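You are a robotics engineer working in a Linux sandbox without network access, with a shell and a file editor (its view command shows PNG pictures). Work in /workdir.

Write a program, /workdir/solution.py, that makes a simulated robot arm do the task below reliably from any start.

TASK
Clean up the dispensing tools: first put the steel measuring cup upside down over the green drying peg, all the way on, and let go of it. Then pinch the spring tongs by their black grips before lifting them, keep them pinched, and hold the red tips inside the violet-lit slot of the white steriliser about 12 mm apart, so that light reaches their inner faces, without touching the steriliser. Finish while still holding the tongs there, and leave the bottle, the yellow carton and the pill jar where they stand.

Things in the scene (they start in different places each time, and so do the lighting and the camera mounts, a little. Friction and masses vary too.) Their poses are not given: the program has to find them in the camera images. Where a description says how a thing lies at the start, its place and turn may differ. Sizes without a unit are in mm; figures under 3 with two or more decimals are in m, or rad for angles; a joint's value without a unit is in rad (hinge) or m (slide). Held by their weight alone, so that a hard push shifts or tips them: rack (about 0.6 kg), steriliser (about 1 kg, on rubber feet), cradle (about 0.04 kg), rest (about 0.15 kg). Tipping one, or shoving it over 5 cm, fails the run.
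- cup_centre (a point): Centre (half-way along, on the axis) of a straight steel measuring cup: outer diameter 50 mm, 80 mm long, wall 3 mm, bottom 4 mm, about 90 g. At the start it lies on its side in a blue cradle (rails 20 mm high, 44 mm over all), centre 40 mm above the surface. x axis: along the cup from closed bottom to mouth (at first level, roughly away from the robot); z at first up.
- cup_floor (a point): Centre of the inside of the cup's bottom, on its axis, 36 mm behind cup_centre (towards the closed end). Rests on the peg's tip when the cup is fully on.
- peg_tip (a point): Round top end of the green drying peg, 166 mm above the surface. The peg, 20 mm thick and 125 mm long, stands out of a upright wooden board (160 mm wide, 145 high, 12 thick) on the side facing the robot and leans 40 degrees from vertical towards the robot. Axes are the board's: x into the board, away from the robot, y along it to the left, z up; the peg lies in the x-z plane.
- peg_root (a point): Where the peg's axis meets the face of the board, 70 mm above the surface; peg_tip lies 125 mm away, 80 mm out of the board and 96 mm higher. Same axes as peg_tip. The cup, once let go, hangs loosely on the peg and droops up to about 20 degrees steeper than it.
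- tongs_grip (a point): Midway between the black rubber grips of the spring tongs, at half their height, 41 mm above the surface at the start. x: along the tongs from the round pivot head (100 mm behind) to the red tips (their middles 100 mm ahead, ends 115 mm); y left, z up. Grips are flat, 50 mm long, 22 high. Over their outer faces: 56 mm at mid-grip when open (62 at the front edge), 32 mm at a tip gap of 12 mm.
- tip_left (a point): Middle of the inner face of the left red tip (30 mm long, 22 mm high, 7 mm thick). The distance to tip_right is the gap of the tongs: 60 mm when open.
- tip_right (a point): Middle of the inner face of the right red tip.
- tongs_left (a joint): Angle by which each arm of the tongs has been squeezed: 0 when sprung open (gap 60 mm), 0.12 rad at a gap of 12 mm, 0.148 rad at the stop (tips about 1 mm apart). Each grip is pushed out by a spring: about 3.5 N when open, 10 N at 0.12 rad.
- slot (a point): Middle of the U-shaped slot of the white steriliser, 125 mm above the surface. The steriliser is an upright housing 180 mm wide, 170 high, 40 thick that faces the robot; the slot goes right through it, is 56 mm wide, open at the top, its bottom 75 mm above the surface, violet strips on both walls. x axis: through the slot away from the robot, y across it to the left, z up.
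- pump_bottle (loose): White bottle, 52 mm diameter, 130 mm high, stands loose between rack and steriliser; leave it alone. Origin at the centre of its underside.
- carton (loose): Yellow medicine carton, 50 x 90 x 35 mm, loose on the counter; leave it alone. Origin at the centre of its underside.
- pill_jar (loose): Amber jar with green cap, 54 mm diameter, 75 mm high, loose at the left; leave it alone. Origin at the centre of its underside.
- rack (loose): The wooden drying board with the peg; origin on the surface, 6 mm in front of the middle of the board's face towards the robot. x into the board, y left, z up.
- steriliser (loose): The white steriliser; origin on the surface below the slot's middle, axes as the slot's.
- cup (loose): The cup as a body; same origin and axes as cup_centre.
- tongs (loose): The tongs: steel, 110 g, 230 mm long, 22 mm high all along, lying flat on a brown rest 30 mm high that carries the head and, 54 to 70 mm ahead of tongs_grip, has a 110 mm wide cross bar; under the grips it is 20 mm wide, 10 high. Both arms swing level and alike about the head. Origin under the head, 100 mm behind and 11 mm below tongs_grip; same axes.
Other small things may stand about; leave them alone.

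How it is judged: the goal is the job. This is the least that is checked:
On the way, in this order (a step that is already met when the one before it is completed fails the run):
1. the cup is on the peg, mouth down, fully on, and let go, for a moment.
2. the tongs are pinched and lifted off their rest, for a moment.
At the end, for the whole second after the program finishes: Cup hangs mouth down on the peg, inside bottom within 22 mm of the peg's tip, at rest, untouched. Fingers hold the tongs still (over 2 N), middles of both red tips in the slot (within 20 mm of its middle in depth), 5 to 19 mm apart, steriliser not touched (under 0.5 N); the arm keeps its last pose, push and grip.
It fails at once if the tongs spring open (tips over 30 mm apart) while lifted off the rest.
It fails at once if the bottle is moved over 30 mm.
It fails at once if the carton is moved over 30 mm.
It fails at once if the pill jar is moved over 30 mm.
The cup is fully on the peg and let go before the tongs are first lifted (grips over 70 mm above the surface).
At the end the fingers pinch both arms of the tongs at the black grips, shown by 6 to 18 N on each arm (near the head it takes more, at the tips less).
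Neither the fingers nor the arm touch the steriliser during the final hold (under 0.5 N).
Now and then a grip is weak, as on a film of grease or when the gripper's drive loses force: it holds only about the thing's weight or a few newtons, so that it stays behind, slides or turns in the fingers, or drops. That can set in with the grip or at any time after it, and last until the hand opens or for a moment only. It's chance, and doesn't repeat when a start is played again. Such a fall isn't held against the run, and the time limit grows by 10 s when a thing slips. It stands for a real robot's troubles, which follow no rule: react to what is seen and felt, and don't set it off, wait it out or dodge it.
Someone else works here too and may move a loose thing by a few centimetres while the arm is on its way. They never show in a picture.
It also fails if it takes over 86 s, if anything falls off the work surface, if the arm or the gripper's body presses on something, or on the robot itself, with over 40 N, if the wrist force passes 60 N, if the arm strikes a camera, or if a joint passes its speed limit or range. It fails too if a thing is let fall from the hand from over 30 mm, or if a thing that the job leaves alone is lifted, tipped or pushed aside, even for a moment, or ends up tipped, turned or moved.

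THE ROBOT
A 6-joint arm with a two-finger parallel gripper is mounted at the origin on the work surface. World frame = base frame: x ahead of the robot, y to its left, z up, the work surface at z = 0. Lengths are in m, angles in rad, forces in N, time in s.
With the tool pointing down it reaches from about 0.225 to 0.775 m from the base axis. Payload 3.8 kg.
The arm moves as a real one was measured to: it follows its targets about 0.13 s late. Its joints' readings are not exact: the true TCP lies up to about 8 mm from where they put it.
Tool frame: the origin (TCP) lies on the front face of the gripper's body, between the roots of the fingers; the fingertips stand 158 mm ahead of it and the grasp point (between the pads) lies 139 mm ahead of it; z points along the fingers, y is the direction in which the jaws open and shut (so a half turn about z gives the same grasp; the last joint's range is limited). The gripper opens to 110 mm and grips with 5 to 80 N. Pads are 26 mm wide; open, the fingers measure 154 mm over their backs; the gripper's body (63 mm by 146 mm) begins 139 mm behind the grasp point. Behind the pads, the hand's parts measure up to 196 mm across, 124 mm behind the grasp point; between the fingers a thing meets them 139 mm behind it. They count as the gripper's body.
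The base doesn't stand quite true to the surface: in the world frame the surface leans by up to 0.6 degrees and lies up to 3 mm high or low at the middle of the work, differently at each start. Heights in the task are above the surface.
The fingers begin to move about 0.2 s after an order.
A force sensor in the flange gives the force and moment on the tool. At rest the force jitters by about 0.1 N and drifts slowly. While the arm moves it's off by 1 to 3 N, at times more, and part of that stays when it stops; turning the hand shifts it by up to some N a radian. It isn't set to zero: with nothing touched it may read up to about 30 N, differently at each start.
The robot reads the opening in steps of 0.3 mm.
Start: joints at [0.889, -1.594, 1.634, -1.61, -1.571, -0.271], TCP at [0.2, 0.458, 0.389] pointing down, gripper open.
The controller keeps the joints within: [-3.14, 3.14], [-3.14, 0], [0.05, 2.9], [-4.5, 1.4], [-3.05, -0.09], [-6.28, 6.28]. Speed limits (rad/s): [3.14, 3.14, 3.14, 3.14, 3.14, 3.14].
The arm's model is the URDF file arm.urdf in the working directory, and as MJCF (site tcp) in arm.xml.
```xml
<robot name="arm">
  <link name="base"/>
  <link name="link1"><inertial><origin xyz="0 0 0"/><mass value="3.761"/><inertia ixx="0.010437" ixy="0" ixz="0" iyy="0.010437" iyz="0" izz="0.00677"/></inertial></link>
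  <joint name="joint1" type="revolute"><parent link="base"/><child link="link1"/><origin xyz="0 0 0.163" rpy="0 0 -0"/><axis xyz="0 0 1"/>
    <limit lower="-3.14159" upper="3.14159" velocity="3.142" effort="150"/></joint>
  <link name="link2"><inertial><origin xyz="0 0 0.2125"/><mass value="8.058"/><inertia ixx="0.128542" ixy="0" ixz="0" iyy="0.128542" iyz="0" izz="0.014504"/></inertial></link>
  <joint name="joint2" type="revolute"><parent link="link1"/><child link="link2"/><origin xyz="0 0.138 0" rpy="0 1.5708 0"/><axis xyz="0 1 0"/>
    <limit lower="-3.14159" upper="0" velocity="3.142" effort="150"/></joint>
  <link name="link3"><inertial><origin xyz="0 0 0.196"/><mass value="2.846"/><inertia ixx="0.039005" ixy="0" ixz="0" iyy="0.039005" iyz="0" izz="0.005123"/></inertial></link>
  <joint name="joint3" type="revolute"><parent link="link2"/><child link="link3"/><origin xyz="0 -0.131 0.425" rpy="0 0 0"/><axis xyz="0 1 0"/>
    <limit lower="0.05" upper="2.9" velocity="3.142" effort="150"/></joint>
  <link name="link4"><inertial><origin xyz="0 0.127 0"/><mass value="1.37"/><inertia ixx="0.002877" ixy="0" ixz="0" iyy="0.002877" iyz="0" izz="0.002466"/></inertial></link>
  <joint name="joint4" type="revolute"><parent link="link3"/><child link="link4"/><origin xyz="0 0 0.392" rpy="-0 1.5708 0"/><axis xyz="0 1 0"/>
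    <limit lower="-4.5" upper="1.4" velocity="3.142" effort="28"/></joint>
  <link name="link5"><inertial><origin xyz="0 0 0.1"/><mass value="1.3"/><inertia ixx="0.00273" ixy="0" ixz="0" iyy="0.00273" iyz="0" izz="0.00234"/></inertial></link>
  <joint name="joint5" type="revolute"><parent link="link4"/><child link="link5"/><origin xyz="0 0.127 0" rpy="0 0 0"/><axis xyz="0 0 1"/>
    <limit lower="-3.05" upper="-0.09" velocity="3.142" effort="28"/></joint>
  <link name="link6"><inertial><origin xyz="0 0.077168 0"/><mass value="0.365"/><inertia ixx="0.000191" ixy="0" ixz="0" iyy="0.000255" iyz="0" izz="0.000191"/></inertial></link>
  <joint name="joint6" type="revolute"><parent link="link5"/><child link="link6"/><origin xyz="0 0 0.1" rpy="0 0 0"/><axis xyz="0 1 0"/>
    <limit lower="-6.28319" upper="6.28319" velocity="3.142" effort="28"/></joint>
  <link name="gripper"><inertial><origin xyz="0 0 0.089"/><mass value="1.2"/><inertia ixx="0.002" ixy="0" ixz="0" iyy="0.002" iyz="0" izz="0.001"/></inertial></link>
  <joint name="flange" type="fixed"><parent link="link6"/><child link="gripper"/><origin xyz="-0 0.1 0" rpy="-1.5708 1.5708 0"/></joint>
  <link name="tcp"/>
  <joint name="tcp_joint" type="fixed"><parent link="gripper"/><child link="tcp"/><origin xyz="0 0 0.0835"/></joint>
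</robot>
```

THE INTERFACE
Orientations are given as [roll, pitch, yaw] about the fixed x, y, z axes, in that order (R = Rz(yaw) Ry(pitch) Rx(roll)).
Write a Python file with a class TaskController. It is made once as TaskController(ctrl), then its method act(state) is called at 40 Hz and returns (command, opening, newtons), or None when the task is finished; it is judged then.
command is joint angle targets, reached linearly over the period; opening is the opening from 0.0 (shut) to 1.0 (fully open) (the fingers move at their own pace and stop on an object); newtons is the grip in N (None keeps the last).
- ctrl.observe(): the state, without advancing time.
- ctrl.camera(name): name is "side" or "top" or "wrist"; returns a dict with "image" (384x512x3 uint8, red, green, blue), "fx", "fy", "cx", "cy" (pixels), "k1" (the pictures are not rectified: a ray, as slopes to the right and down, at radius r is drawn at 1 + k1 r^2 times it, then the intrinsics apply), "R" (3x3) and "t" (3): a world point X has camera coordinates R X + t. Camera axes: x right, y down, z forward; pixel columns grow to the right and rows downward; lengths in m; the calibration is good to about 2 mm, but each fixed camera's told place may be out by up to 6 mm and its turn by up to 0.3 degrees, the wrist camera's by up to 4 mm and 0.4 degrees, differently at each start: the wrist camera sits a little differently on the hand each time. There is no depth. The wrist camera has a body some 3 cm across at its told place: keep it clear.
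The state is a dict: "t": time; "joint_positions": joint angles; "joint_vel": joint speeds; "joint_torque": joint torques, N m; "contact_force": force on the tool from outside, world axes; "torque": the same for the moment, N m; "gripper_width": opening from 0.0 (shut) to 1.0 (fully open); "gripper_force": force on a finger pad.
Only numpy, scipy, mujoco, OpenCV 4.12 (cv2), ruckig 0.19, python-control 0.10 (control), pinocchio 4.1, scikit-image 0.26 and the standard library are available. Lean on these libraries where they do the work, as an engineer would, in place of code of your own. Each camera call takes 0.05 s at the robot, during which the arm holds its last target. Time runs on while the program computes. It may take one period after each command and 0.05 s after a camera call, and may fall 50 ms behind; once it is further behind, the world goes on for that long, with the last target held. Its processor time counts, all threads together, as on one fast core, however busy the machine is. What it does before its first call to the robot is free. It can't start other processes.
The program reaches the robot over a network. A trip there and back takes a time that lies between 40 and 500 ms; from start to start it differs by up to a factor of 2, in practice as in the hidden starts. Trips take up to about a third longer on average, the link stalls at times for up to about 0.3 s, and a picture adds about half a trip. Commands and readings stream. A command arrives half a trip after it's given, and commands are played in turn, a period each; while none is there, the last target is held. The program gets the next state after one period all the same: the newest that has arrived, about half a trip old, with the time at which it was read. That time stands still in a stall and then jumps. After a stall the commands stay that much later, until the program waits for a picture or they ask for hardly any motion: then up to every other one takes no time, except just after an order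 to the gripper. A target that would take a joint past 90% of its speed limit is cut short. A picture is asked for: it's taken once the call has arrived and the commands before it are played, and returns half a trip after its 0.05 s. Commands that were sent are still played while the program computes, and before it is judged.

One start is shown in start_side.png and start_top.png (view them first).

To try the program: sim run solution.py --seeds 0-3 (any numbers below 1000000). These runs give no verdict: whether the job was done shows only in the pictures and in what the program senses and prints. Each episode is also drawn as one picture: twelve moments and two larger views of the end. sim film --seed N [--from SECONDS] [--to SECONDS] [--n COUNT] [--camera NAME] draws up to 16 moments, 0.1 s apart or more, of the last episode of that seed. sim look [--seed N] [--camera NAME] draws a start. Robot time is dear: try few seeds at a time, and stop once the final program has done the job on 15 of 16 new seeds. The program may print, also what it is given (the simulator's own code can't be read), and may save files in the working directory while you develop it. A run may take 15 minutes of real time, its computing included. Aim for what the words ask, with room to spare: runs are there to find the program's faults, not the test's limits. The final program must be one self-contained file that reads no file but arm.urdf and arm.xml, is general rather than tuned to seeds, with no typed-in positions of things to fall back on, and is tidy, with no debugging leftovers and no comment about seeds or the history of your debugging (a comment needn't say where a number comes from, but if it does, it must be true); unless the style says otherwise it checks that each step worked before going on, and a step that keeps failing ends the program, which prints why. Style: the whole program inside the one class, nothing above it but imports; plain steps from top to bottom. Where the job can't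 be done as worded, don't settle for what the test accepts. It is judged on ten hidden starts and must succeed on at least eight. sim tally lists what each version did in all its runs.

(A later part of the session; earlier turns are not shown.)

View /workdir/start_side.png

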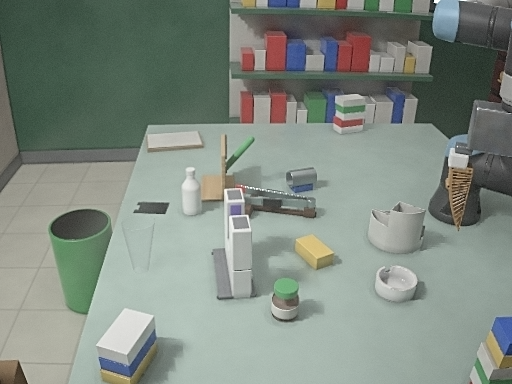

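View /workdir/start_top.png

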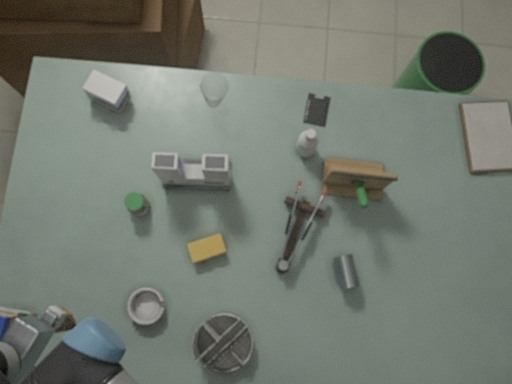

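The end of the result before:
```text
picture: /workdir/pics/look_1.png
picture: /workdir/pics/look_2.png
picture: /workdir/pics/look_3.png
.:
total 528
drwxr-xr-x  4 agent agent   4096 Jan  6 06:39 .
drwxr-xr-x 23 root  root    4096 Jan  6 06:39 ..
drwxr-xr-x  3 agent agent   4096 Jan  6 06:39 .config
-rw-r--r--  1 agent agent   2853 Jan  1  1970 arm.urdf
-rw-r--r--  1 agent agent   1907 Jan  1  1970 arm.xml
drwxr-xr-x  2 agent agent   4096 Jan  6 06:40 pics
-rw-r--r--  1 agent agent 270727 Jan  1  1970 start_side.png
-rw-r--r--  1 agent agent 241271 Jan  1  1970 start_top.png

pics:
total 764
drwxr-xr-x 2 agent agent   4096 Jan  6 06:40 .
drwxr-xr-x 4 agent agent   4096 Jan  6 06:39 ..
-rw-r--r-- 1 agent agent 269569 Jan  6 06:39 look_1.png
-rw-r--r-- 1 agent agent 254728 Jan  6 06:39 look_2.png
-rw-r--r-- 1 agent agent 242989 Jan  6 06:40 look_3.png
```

```bash
cd /workdir; for s in 3 4 5 6 7 8 9 10 11; do sim look --seed $s --camera top; done; python -c "
import cv2,numpy as np
im=[cv2.imread(f'pics/look_{i}.png') for i in range(1,13)]
print([i.shape for i in im])
cv2.imwrite('/tmp/m.png',np.vstack([np.hstack(im[i:i+3]) for i in range(0,12,3)]))"
```

View /tmp/m.png

```text
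picture: /workdir/pics/look_4.png
picture: /workdir/pics/look_5.png
picture: /workdir/pics/look_6.png
picture: /workdir/pics/look_7.png
picture: /workdir/pics/look_8.png
picture: /workdir/pics/look_9.png
picture: /workdir/pics/look_10.png
picture: /workdir/pics/look_11.png
picture: /workdir/pics/look_12.png
[(384, 512, 3), (384, 512, 3), (384, 512, 3), (384, 512, 3), (384, 512, 3), (384, 512, 3), (384, 512, 3), (384, 512, 3), (384, 512, 3), (384, 512, 3), (384, 512, 3), (384, 512, 3)]
```

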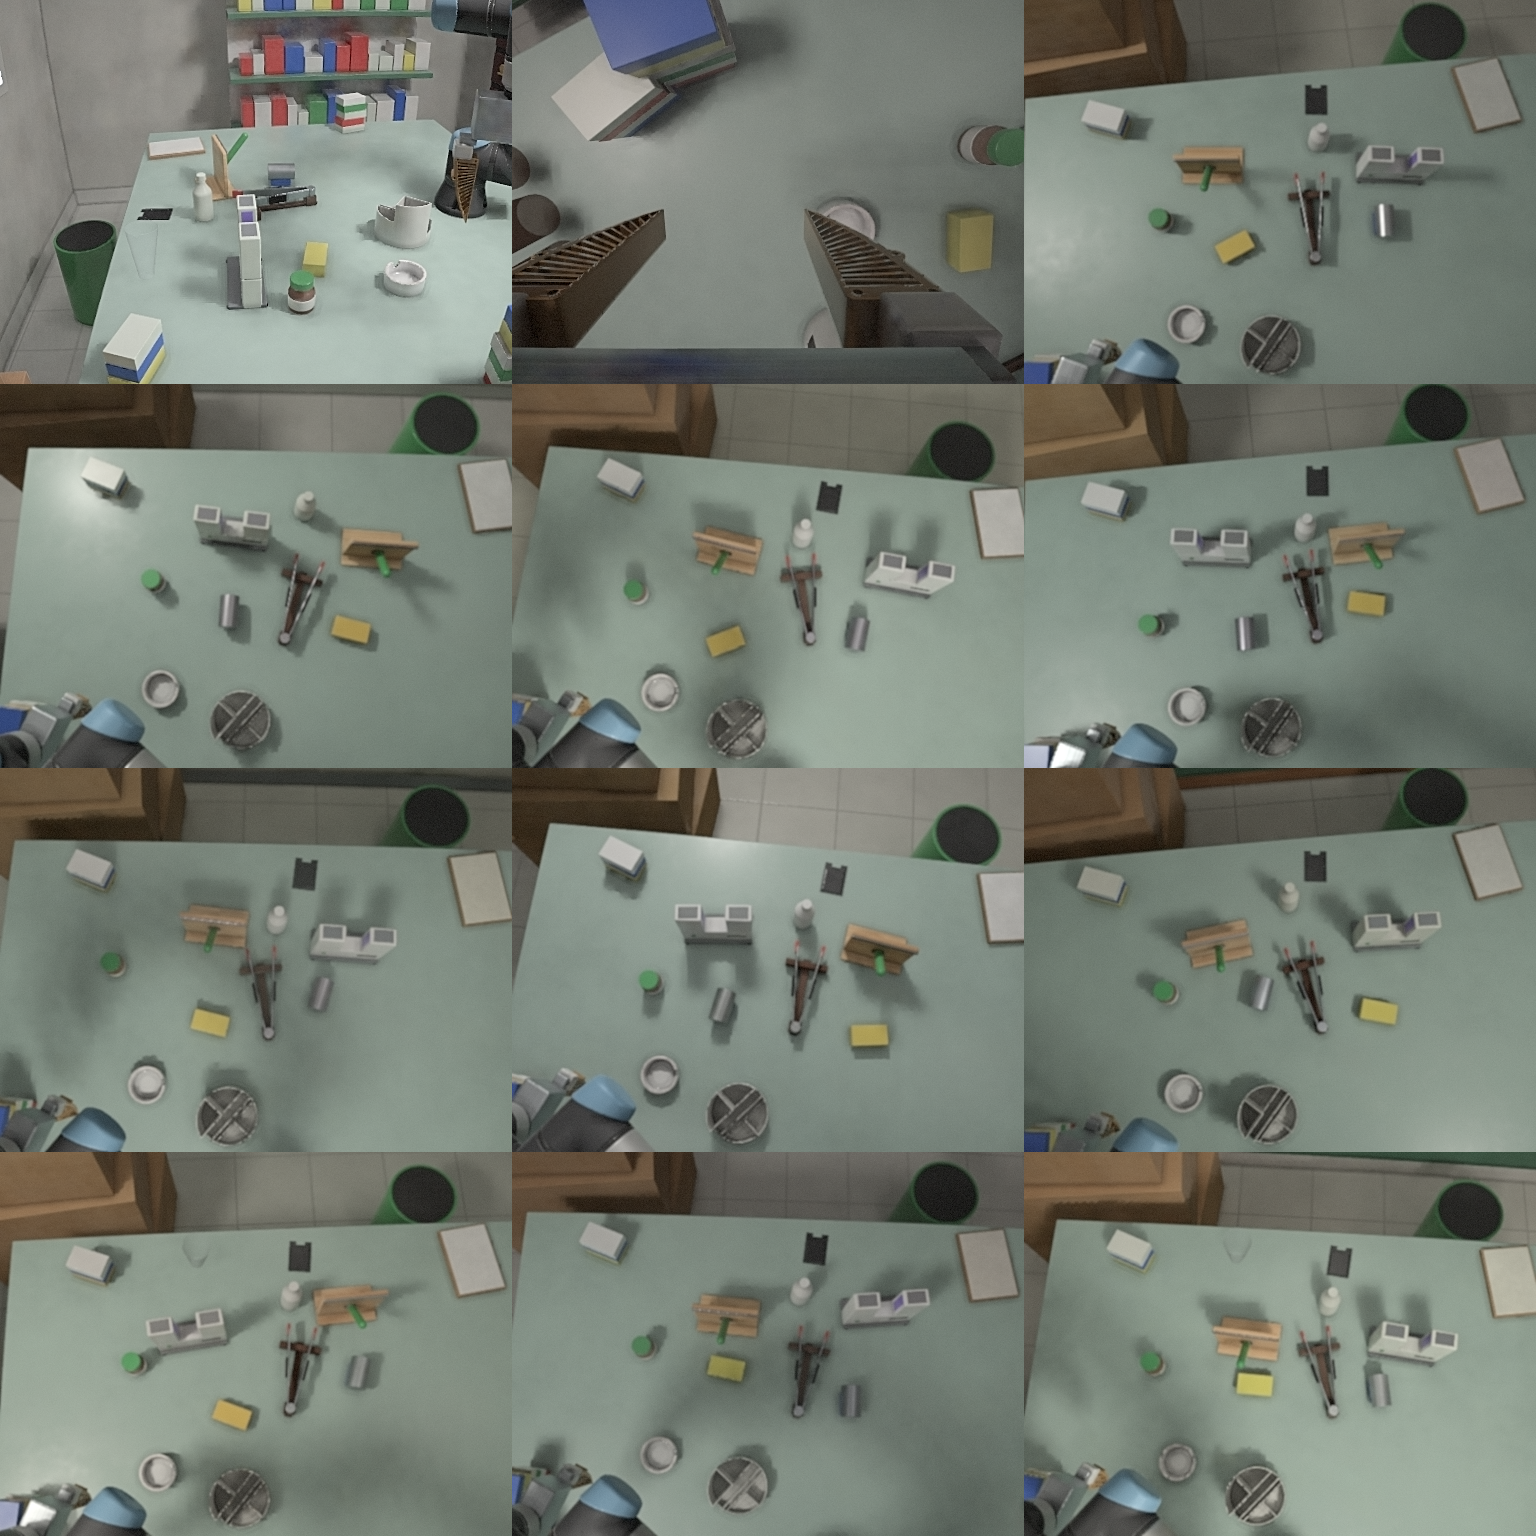

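```bash
mkdir -p /workdir/dev/data; cd /workdir; cat > dev/probe.py <<'E'
import numpy as np, mujoco, pickle, time, os
class TaskController:
    def __init__(s, ctrl):
        s.c=ctrl; s.m=mujoco.MjModel.from_xml_path('arm.xml'); s.d=mujoco.MjData(s.m)
    def act(s, st):
        np.set_printoptions(precision=4,suppress=True)
        print(st, os.getcwd())
        s.d.qpos[:]=st['joint_positions']; mujoco.mj_kinematics(s.m,s.d)
        p=s.d.site_xpos[0]; R=s.d.site_xmat[0].reshape(3,3); print(p,R)
        for n in ['top','side','wrist']:
            c=s.c.camera(n); print(n,{k:v for k,v in c.items() if k!='image'}, s.c.observe()['t'])
            C=-np.array(c['R']).T@c['t']; print('C',C)
        print('in tool',R.T@(C-p), R.T@np.array(c['R']).T)
        return None
E
sim run dev/probe.py --seeds 0-1
```

```text
seed 0: ran (2.16 s)
  peaks (forces smoothed over 0.04 s; joint_speed as a share of its limit): {'wrist_N': 0.02, 'joint_speed': 0.0}
  printed:
    {'t': 0.0, 'joint_positions': array([ 0.8887, -1.5943,  1.6338, -1.6103, -1.5708, -0.2713]), 'joint_vel': array([ 0.0019, -0.001 , -0.0036, -0.0019, -0.0028, -0.0001]), 'joint_torque': array([  0.0142, -23.567 , -24.5077,  -2.819 ,  -0.0134,   0.0172]), 'contact_force': array([ 3.3231,  5.857 , -9.7766]), 'torque': array([ 0.263 , -0.0452,  0.0638]), 'gripper_force': 0.0, 'gripper_width': 0.9996923076923078} /workdir
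    [0.1997 0.4584 0.3889] [[-0.3993 -0.9168 -0.    ]
     [-0.9168  0.3993 -0.    ]
     [ 0.      0.     -1.    ]]
    top {'fx': 483.388383037542, 'fy': 483.388383037542, 'cx': 247.30918491290691, 'cy': 192.0243101690696, 'k1': -0.05759837598336591, 'R': array([[-0.0248, -0.9997, -0.0078],
           [-0.9761,  0.0259, -0.2157],
           [ 0.2158,  0.0023, -0.9764]]), 't': array([0.097 , 0.5965, 1.134 ])} 0.1917
    C [0.3399 0.0789 1.2367]
    side {'fx': 484.9491029743398, 'fy': 484.9491029743398, 'cx': 258.6316978150858, 'cy': 196.83018441604045, 'k1': -0.18604923664183534, 'R': array([[-0.9971,  0.0742,  0.0191],
           [ 0.0172,  0.4585, -0.8885],
           [-0.0747, -0.8856, -0.4584]]), 't': array([0.5786, 0.0572, 1.3179])} 0.5
    C [0.6744 1.0979 0.644 ]
    wrist {'fx': 292.2406349231076, 'fy': 292.2406349231076, 'cx': 251.4032422577266, 'cy': 192.26257007937846, 'k1': -0.01365198714125258, 'R': array([[ 0.9165, -0.4   ,  0.001 ],
           [-0.3898, -0.8926,  0.2267],
           [-0.0898, -0.2081, -0.974 ]]), 't': array([-0.0209,  0.4576,  0.571 ])} 0.775
    C [0.2488 0.5189 0.4525]
    in tool [-0.0751 -0.0209 -0.0636] [[ 0.0007  0.974   0.2266]
     [-1.      0.0009 -0.0008]
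     [-0.001  -0.2266  0.974 ]]
seed 1: ran (2.05 s)
  peaks (forces smoothed over 0.04 s; joint_speed as a share of its limit): {'wrist_N': 0.03, 'joint_speed': 0.0}
  printed:
    {'t': 0.0, 'joint_positions': array([ 0.8887, -1.5943,  1.6338, -1.6103, -1.5708, -0.2713]), 'joint_vel': array([-0.0007,  0.0009, -0.0029, -0.0008,  0.0045,  0.0027]), 'joint_torque': array([ -0.199 , -23.2022, -24.522 ,  -2.8387,   0.0275,   0.0399]), 'contact_force': array([ 0.7258, -5.9616, -2.5312]), 'torque': array([ 0.0171, -0.0216,  0.0796]), 'gripper_force': 0.0, 'gripper_width': 0.9996923076923078} /workdir
    [0.1997 0.4584 0.3889] [[-0.3993 -0.9168  0.    ]
     [-0.9168  0.3993  0.    ]
     [-0.     -0.     -1.    ]]
    top {'fx': 483.388383037542, 'fy': 483.388383037542, 'cx': 247.30918491290691, 'cy': 192.0243101690696, 'k1': -0.05759837598336591, 'R': array([[-0.0394, -0.9992, -0.0089],
           [-0.9757,  0.0404, -0.2154],
           [ 0.2156,  0.0002, -0.9765]]), 't': array([0.1213, 0.5914, 1.1558])} 0.175
    C [0.3326 0.0971 1.257 ]
    side {'fx': 484.9491029743398, 'fy': 484.9491029743398, 'cx': 258.6316978150858, 'cy': 196.83018441604045, 'k1': -0.18604923664183534, 'R': array([[-0.9951,  0.098 , -0.0116],
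           [ 0.0554,  0.457 , -0.8877],
           [-0.0817, -0.884 , -0.4602]]), 't': array([0.5741, 0.0281, 1.3408])} 0.4167
    C [0.6793 1.1162 0.6487]
    wrist {'fx': 292.2406349231076, 'fy': 292.2406349231076, 'cx': 251.4032422577266, 'cy': 192.26257007937846, 'k1': -0.01365198714125258, 'R': array([[ 0.9165, -0.4   ,  0.001 ],
           [-0.3898, -0.8926,  0.2267],
           [-0.0898, -0.2081, -0.974 ]]), 't': array([-0.0209,  0.4576,  0.571 ])} 0.6917
    C [0.2488 0.5189 0.4525]
    in tool [-0.0751 -0.0209 -0.0636] [[ 0.0007  0.974   0.2267]
     [-1.      0.0009 -0.0008]
     [-0.001  -0.2267  0.974 ]]
2 run
```

```bash
cd /workdir; cat > dev/survey.py <<'E'
import numpy as np, mujoco, pickle, time, os
from scipy.spatial.transform import Rotation as Rot
class TaskController:
    def __init__(s, ctrl):
        s.c=ctrl; s.m=mujoco.MjModel.from_xml_path('arm.xml'); s.d=mujoco.MjData(s.m); s.g=s.run(); s.log=[]
    def fk(s,q):
        s.d.qpos[:]=q; mujoco.mj_kinematics(s.m,s.d); mujoco.mj_comPos(s.m,s.d)
        return s.d.site_xpos[0].copy(), s.d.site_xmat[0].reshape(3,3).copy()
    def ik(s,p,R,q):
        q=q.copy(); J=np.zeros((6,6))
        for i in range(50):
            a,B=s.fk(q); e=np.r_[p-a,Rot.from_matrix(R@B.T).as_rotvec()]
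            if np.abs(e).max()<1e-5: break
            mujoco.mj_jacSite(s.m,s.d,J[:3],J[3:],0); dq=np.linalg.solve(J.T@J+1e-5*np.eye(6),J.T@e); q+=dq*min(1,.3/np.abs(dq).max())
        return q
    def act(s, st):
        s.st=st
        return next(s.g,None)
    def snap(s,n):
        c=s.c.camera(n); c['name']=n; c['q']=s.q; c['st']=s.c.observe(); s.log.append(c)
    def run(s):
        s.q=np.array(s.st['joint_positions'])
        for n in ['top','side','wrist']: s.snap(n)
        for x,y,z,tilt in [(.48,.2,.37,0),(.58,.17,.37,0),(.58,-.17,.37,0),(.42,-.17,.37,20),(.45,0,.37,0)]:
            R=Rot.from_euler('y',-tilt,degrees=True).as_matrix()@np.diag([-1.,1,-1])
            q=s.ik(np.array([x,y,z]),R,s.q); n=int(40*max(.7,np.abs(q-s.q).max()*1.5))
            for u in np.r_[np.arange(1,n+1)/n,np.ones(10)]:
                yield s.q+(q-s.q)*u**3*(10-15*u+6*u*u),1.0,20
            s.q=q; s.snap('wrist')
        key='%.4f'%s.log[0]['t'][0]
        pickle.dump(s.log,open(f'dev/data/survey_{key}.pkl','wb')); print(key)
E
sim run dev/survey.py --seeds 0-5
```

```text
seed 0: ran (9.08 s)
  peaks (forces smoothed over 0.04 s; joint_speed as a share of its limit): {'wrist_N': 3.83, 'joint_speed': 0.39}
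  printed:
    0.0970
seed 1: ran (8.8 s)
  peaks (forces smoothed over 0.04 s; joint_speed as a share of its limit): {'wrist_N': 3.81, 'joint_speed': 0.39}
  printed:
    0.1213
seed 2: ran (9.22 s)
  peaks (forces smoothed over 0.04 s; joint_speed as a share of its limit): {'wrist_N': 3.8, 'joint_speed': 0.38}
  printed:
    0.1431
seed 3: ran (9.06 s)
  peaks (forces smoothed over 0.04 s; joint_speed as a share of its limit): {'wrist_N': 3.81, 'joint_speed': 0.39}; upsets: ['rack was moved 25 mm at 4.4 s']
  printed:
    0.0959
seed 4: ran (8.79 s)
  peaks (forces smoothed over 0.04 s; joint_speed as a share of its limit): {'wrist_N': 7.16, 'joint_speed': 0.38}
  printed:
    0.0506
seed 5: ran (9.77 s)
  peaks (forces smoothed over 0.04 s; joint_speed as a share of its limit): {'wrist_N': 3.87, 'joint_speed': 0.39}
  printed:
    0.1459
seed 0 drawn, picture: /workdir/pics/film_8_0.png
seed 1 drawn, picture: /workdir/pics/film_8_1.png
seed 2 drawn, picture: /workdir/pics/film_8_2.png
seed 3 drawn, picture: /workdir/pics/film_8_3.png
seed 4 drawn, picture: /workdir/pics/film_8_4.png
seed 5 drawn, picture: /workdir/pics/film_8_5.png
6 run
```

```bash
cd /workdir/dev/data; i=0; for k in 0.0970 0.1213 0.1431 0.0959 0.0506 0.1459; do mv survey_$k.pkl s$i.pkl; i=$((i+1)); done; python -c "
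import cv2,numpy as np,pickle
for s in range(6):
    L=pickle.load(open(f's{s}.pkl','rb'))
    im=[c['image'][...,::-1] for c in L]; im.append(im[0]*0)
    cv2.imwrite(f'/tmp/s{s}.png',np.vstack([np.hstack(im[i:i+3]) for i in range(0,9,3)]))"
```

View /tmp/s0.png

View /tmp/s4.png

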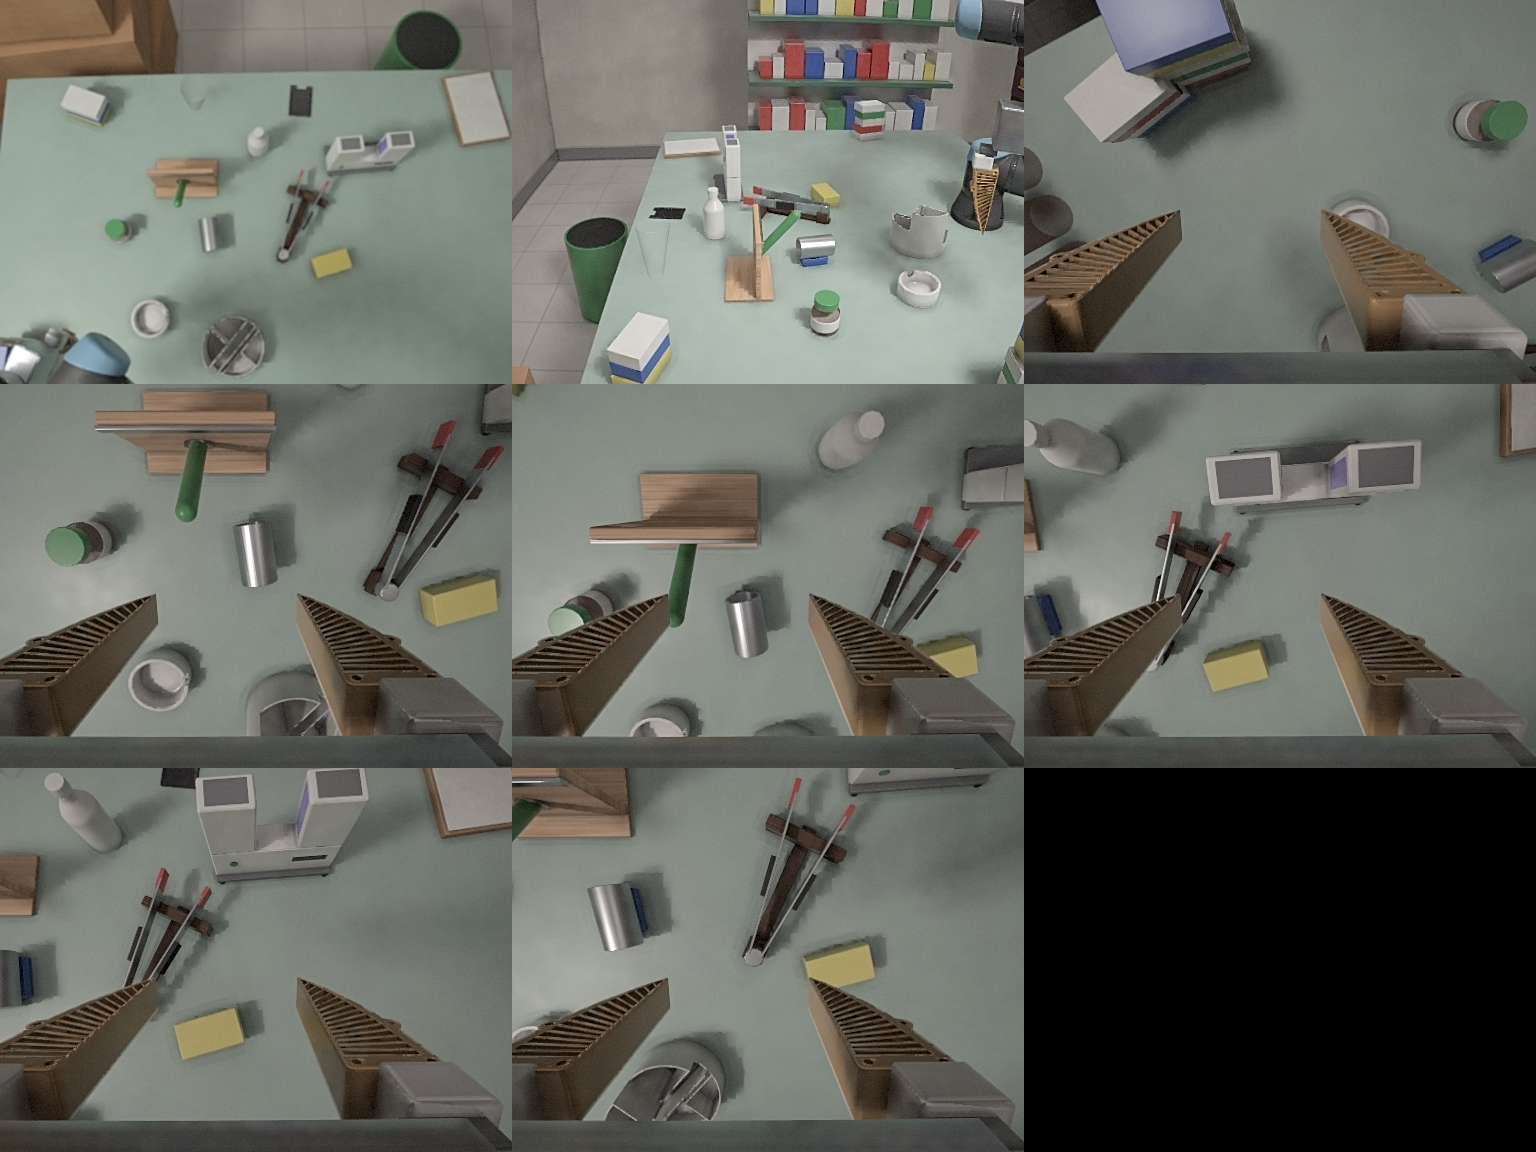

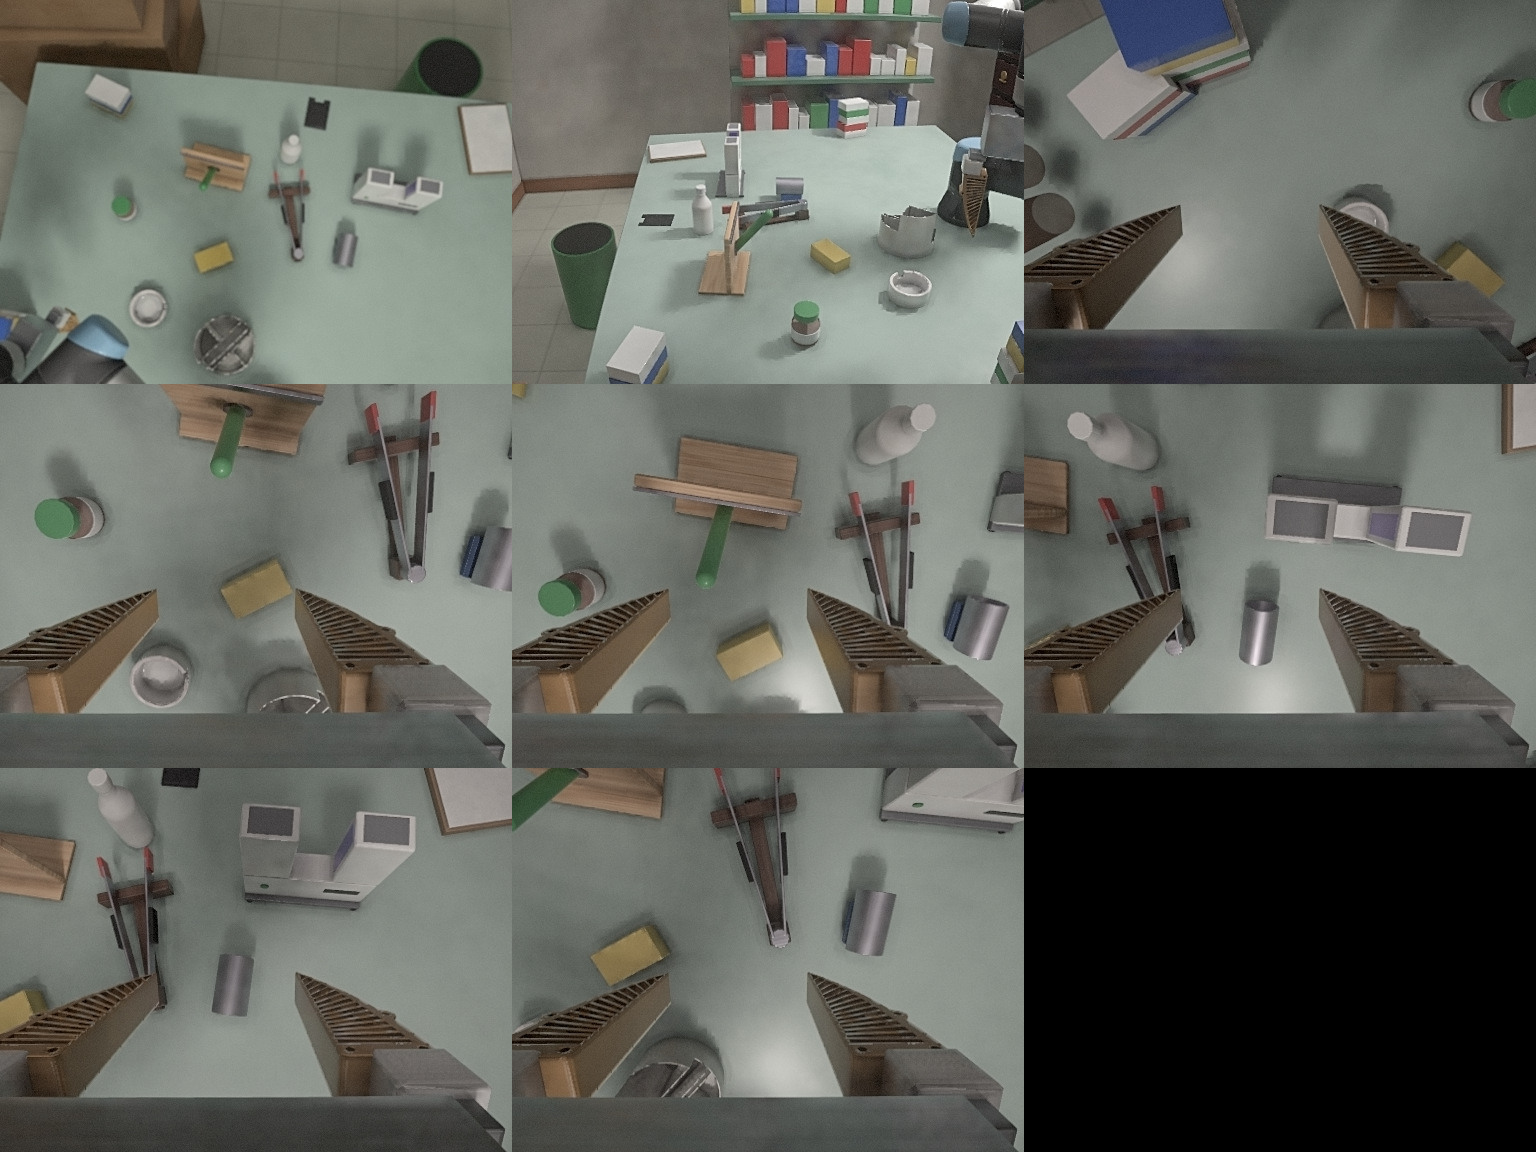

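```bash
cd /workdir/dev/data; python -c "
import cv2,numpy as np,pickle
L={s:pickle.load(open(f's{s}.pkl','rb')) for s in range(6)}
def cr(s,i,x,y,w=256,h=192,f=3): return cv2.resize(L[s][i]['image'][y:y+h,x:x+w,::-1],None,fx=f,fy=f,interpolation=cv2.INTER_CUBIC)
cv2.imwrite('/tmp/a.png',np.vstack([np.hstack([cr(0,3,70,0),cr(0,7,160,5)]),np.hstack([cr(0,5,170,20),cr(0,4,60,80)])]))
rows=[]
for s,i in [(0,3),(4,5),(2,0),(1,6)]:
    im=L[s][i]['image']; f=im.astype(np.float32); R,G,B=f.transpose(2,0,1); S=f.mean(2)+10
    g=lambda a:cv2.cvtColor(np.clip(a,0,255).astype(np.uint8),cv2.COLOR_GRAY2BGR)
    rows.append(np.hstack([im[...,::-1],g(128+600*(G-(R+B)/2)/S),g(128+300*(R-B)/S)]))
cv2.imwrite('/tmp/b.png',np.vstack(rows))"
```

View /tmp/a.png

View /tmp/b.png

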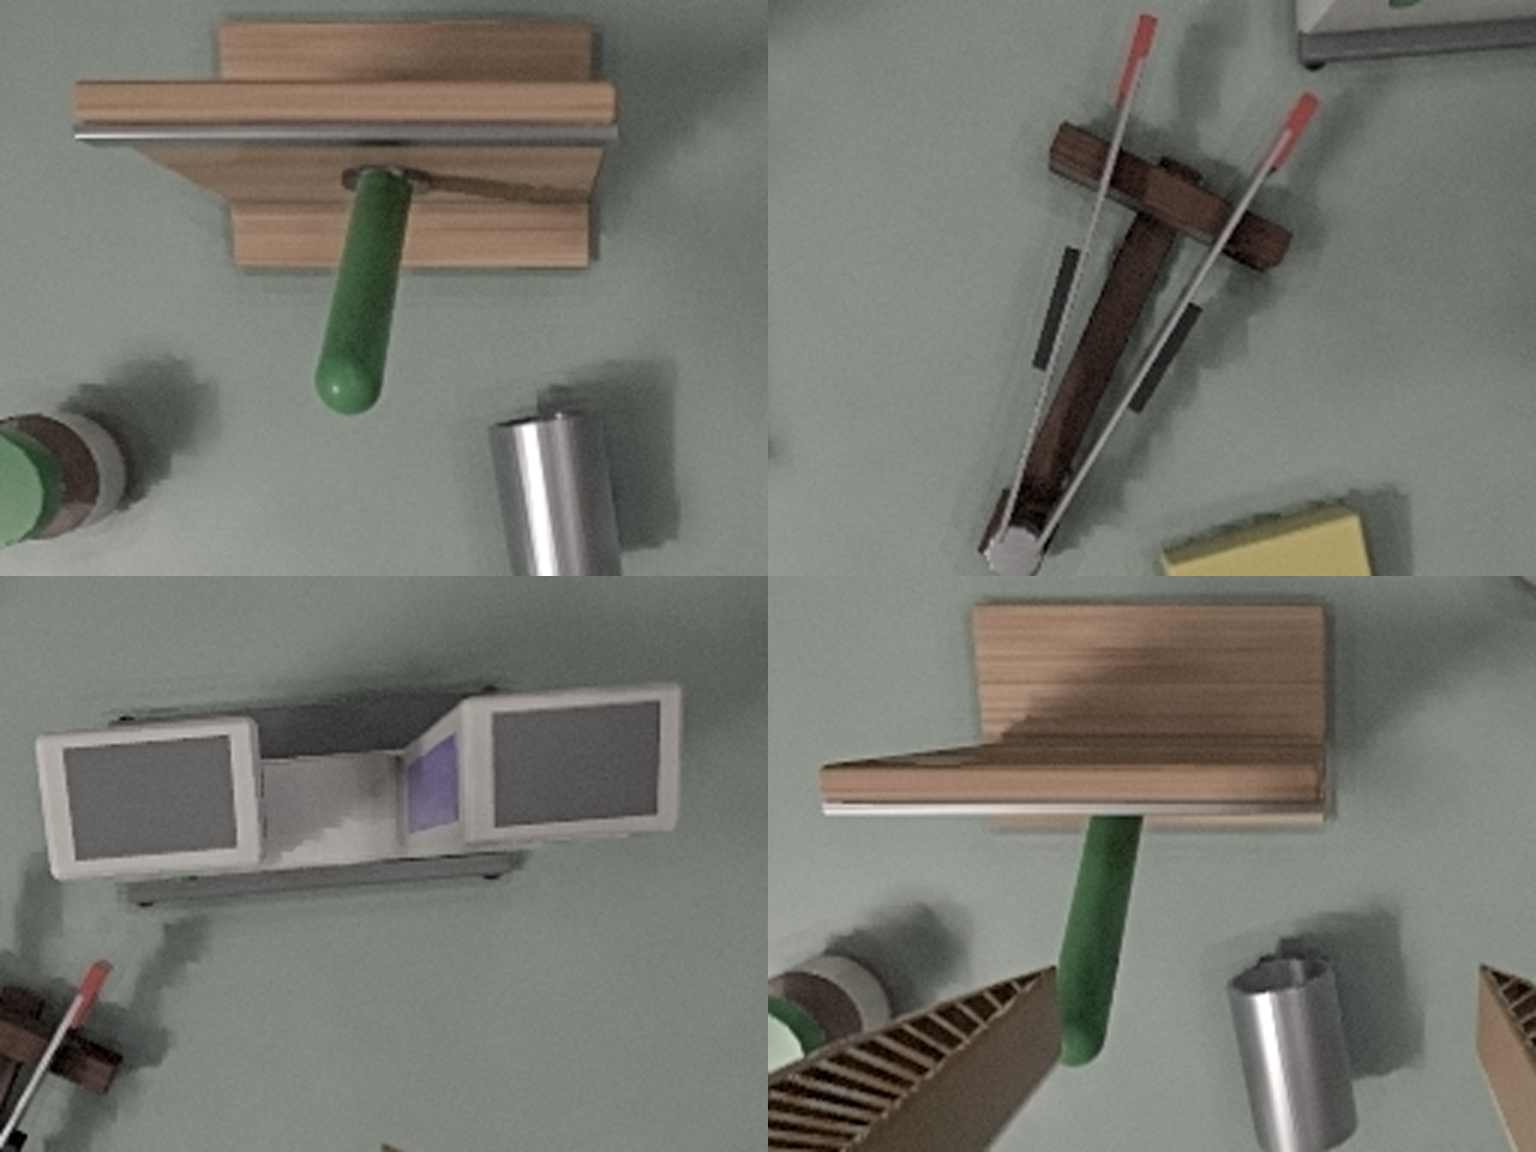

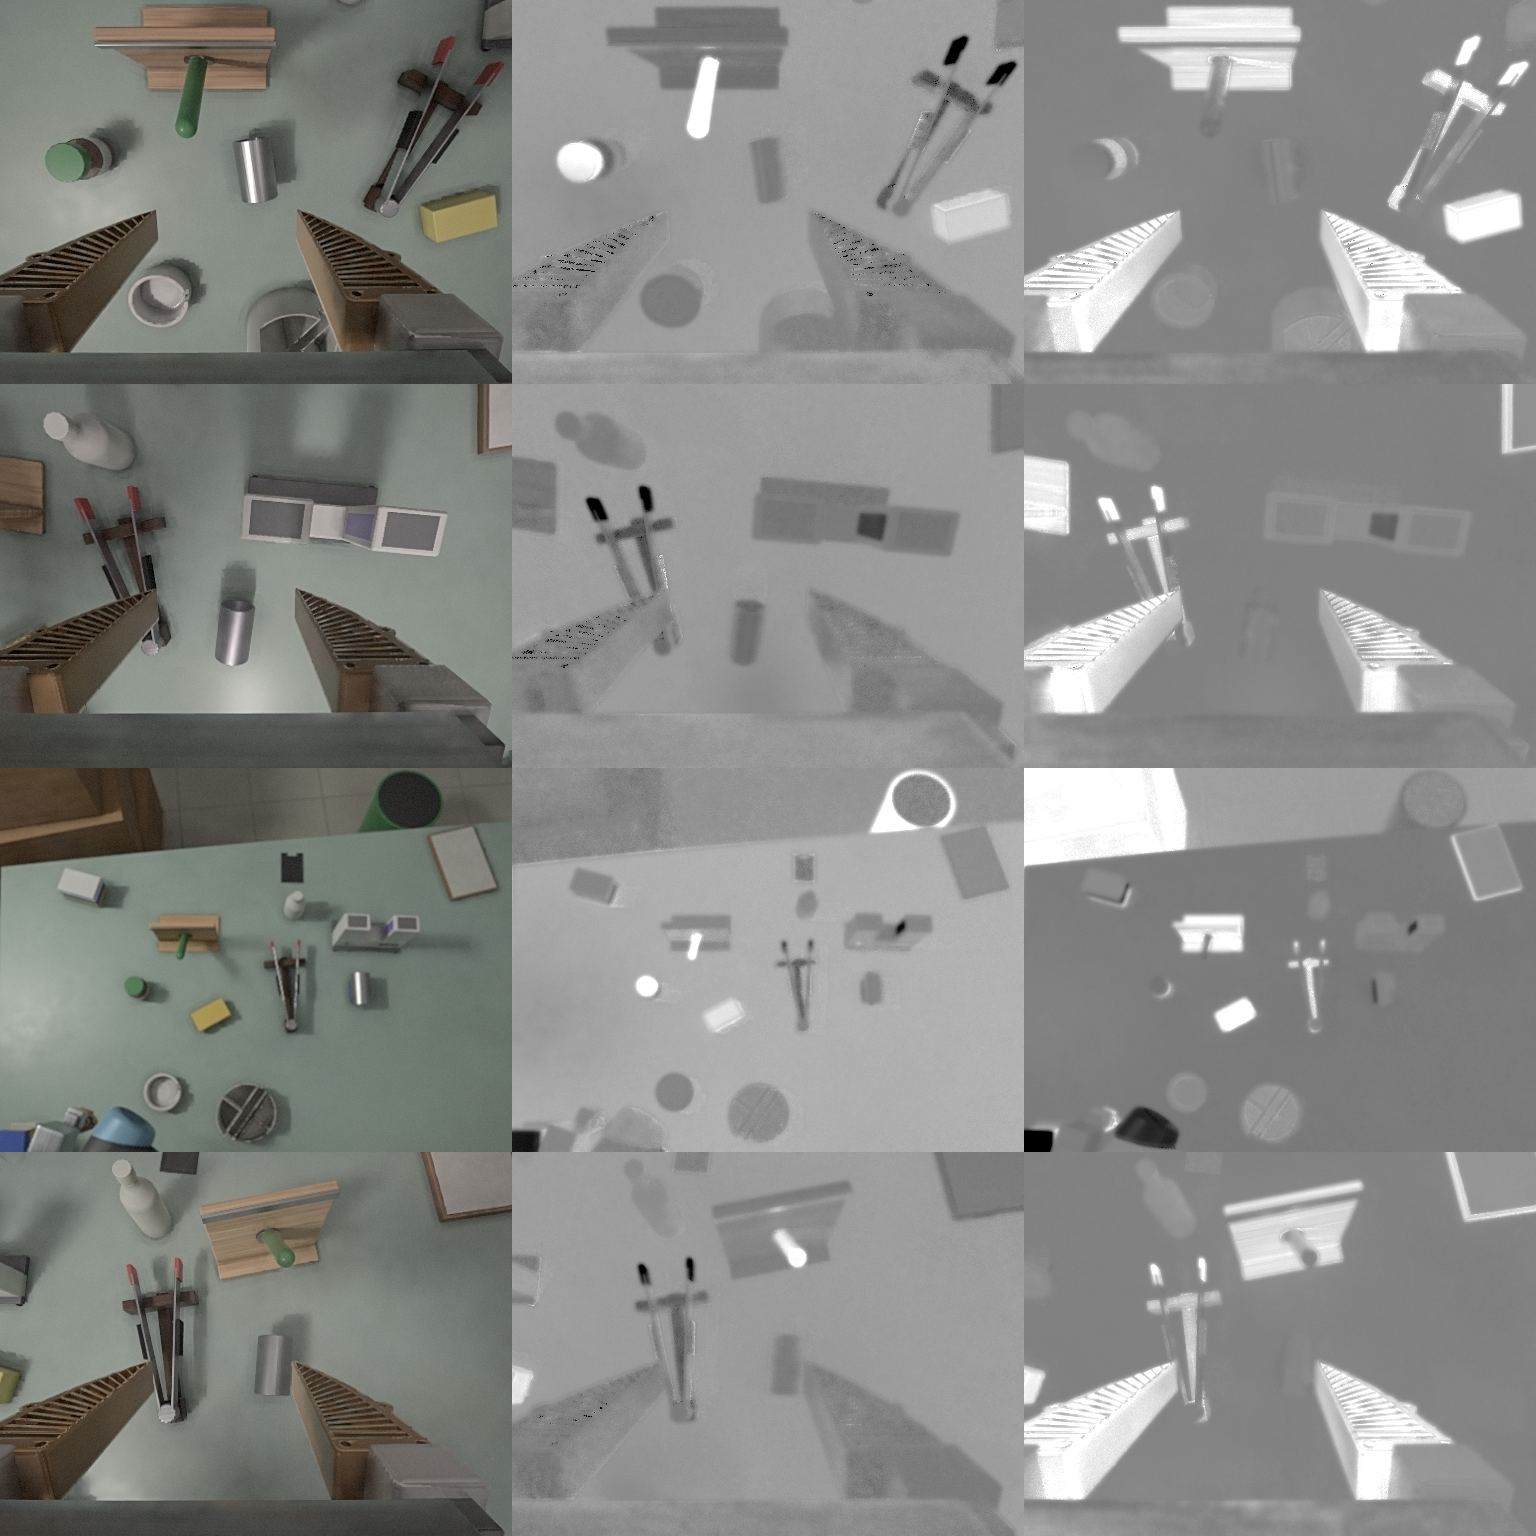

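```bash
cd /workdir/dev/data; python -c "
import cv2,numpy as np,pickle
np.set_printoptions(precision=2,suppress=True,linewidth=200)
L={s:pickle.load(open(f's{s}.pkl','rb')) for s in range(6)}
def pr(s,i,pts):
    im=L[s][i]['image'].astype(float); med=np.median(im.reshape(-1,3),0); print(s,i,med)
    for n,(x,y) in pts.items():
        v=im[y-1:y+2,x-1:x+2].mean((0,1))/med; R,G,B=v; S=v.mean()
        print('  ',n,'L %.2f a %.3f b %.3f'%(S,(G-(R+B)/2)/S,(R-B)/S))
pr(0,3,dict(wood=(170,15),wood2=(230,80),peg=(190,110),cup=(255,170),cup2=(241,170),cup3=(268,170),red=(445,50),rest=(410,83),grip=(408,132),carton=(460,220),finger=(100,280),finger2=(330,300),ash=(160,300),head=(389,208),cap=(65,160)))
pr(4,5,dict(inset=(275,135),rim=(275,116),violet=(360,143),cup=(235,250),base=(320,105),spec=(240,310),bottle=(100,55)))
pr(2,0,dict(wood=(200,155),peg=(183,178),cup=(362,220),ster=(375,172),red=(272,176),rest=(288,215),carton=(210,247),inset=(358,152),cap=(135,218)))
pr(0,0,dict(wood=(200,165),peg=(179,195),cup=(208,235),ster=(375,158),red=(301,175),rest=(300,215),carton=(330,263),inset=(352,143),cap=(115,228)))
for s in range(6): print([np.median(c['image'].reshape(-1,3),0) for c in L[s][:5]])
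im=[cv2.resize(L[s][3]['image'][190:,:,::-1],None,fx=3,fy=3,interpolation=cv2.INTER_CUBIC) for s in (0,4)]
cv2.imwrite('/tmp/a.png',np.vstack(im))
"
```

View /tmp/a.png

```text
0 3 [115. 119. 108.]
   wood L 1.07 a -0.088 b 0.344
   wood2 L 1.10 a -0.086 b 0.328
   peg L 0.47 a 0.323 b -0.045
   cup L 1.09 a -0.075 b -0.027
   cup2 L 0.88 a -0.036 b -0.061
   cup3 L 0.67 a -0.053 b -0.030
   red L 0.48 a -0.422 b 0.761
   rest L 0.39 a -0.078 b 0.213
   grip L 0.17 a -0.034 b 0.011
   carton L 1.15 a 0.085 b 0.452
   finger L 0.52 a -0.036 b 0.343
   finger2 L 0.94 a -0.047 b 0.288
   ash L 1.44 a -0.070 b -0.014
   head L 1.09 a -0.076 b -0.034
   cap L 1.00 a 0.164 b -0.050
4 5 [105. 108. 103.]
   inset L 0.95 a -0.058 b 0.004
   rim L 1.49 a -0.046 b 0.025
   violet L 0.96 a -0.150 b -0.131
   cup L 2.01 a -0.068 b -0.004
   base L 0.70 a -0.055 b 0.008
   spec L 1.84 a -0.020 b 0.011
   bottle L 1.26 a -0.043 b 0.048
2 0 [112. 123. 114.]
   wood L 1.14 a -0.070 b 0.465
   peg L 0.48 a 0.393 b 0.148
   cup L 0.93 a -0.075 b 0.043
   ster L 0.89 a -0.067 b 0.046
   red L 0.79 a -0.162 b 0.328
   rest L 0.31 a -0.089 b 0.300
   carton L 1.14 a 0.087 b 0.680
   inset L 0.79 a -0.074 b 0.043
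   cap L 0.83 a 0.308 b -0.024
0 0 [133. 142. 131.]
   wood L 0.82 a -0.068 b 0.454
   peg L 0.53 a 0.373 b 0.094
   cup L 1.26 a -0.061 b -0.007
   ster L 1.19 a -0.055 b 0.027
   red L 0.90 a -0.130 b 0.247
   rest L 0.35 a -0.100 b 0.357
   carton L 1.02 a 0.137 b 0.584
   inset L 0.83 a -0.059 b -0.015
   cap L 0.85 a 0.371 b -0.069
[array([133., 142., 131.]), array([146., 143., 136.]), array([115., 120., 113.]), array([115., 119., 108.]), array([121., 125., 116.])]
[array([136., 146., 133.]), array([142., 142., 136.]), array([112., 117., 113.]), array([113., 116., 109.]), array([116., 119., 111.])]
[array([112., 123., 114.]), array([151., 150., 142.]), array([119., 122., 116.]), array([120., 125., 116.]), array([125., 129., 117.])]
[array([124., 135., 125.]), array([143., 147., 139.]), array([113., 115., 108.]), array([119., 122., 114.]), array([122., 125., 116.])]
[array([123., 133., 122.]), array([128., 128., 119.]), array([ 98., 102.,  99.]), array([117., 118., 110.]), array([114., 114., 106.])]
[array([110., 122., 113.]), array([142., 141., 134.]), array([115., 121., 113.]), array([120., 123., 113.]), array([116., 118., 107.])]
```

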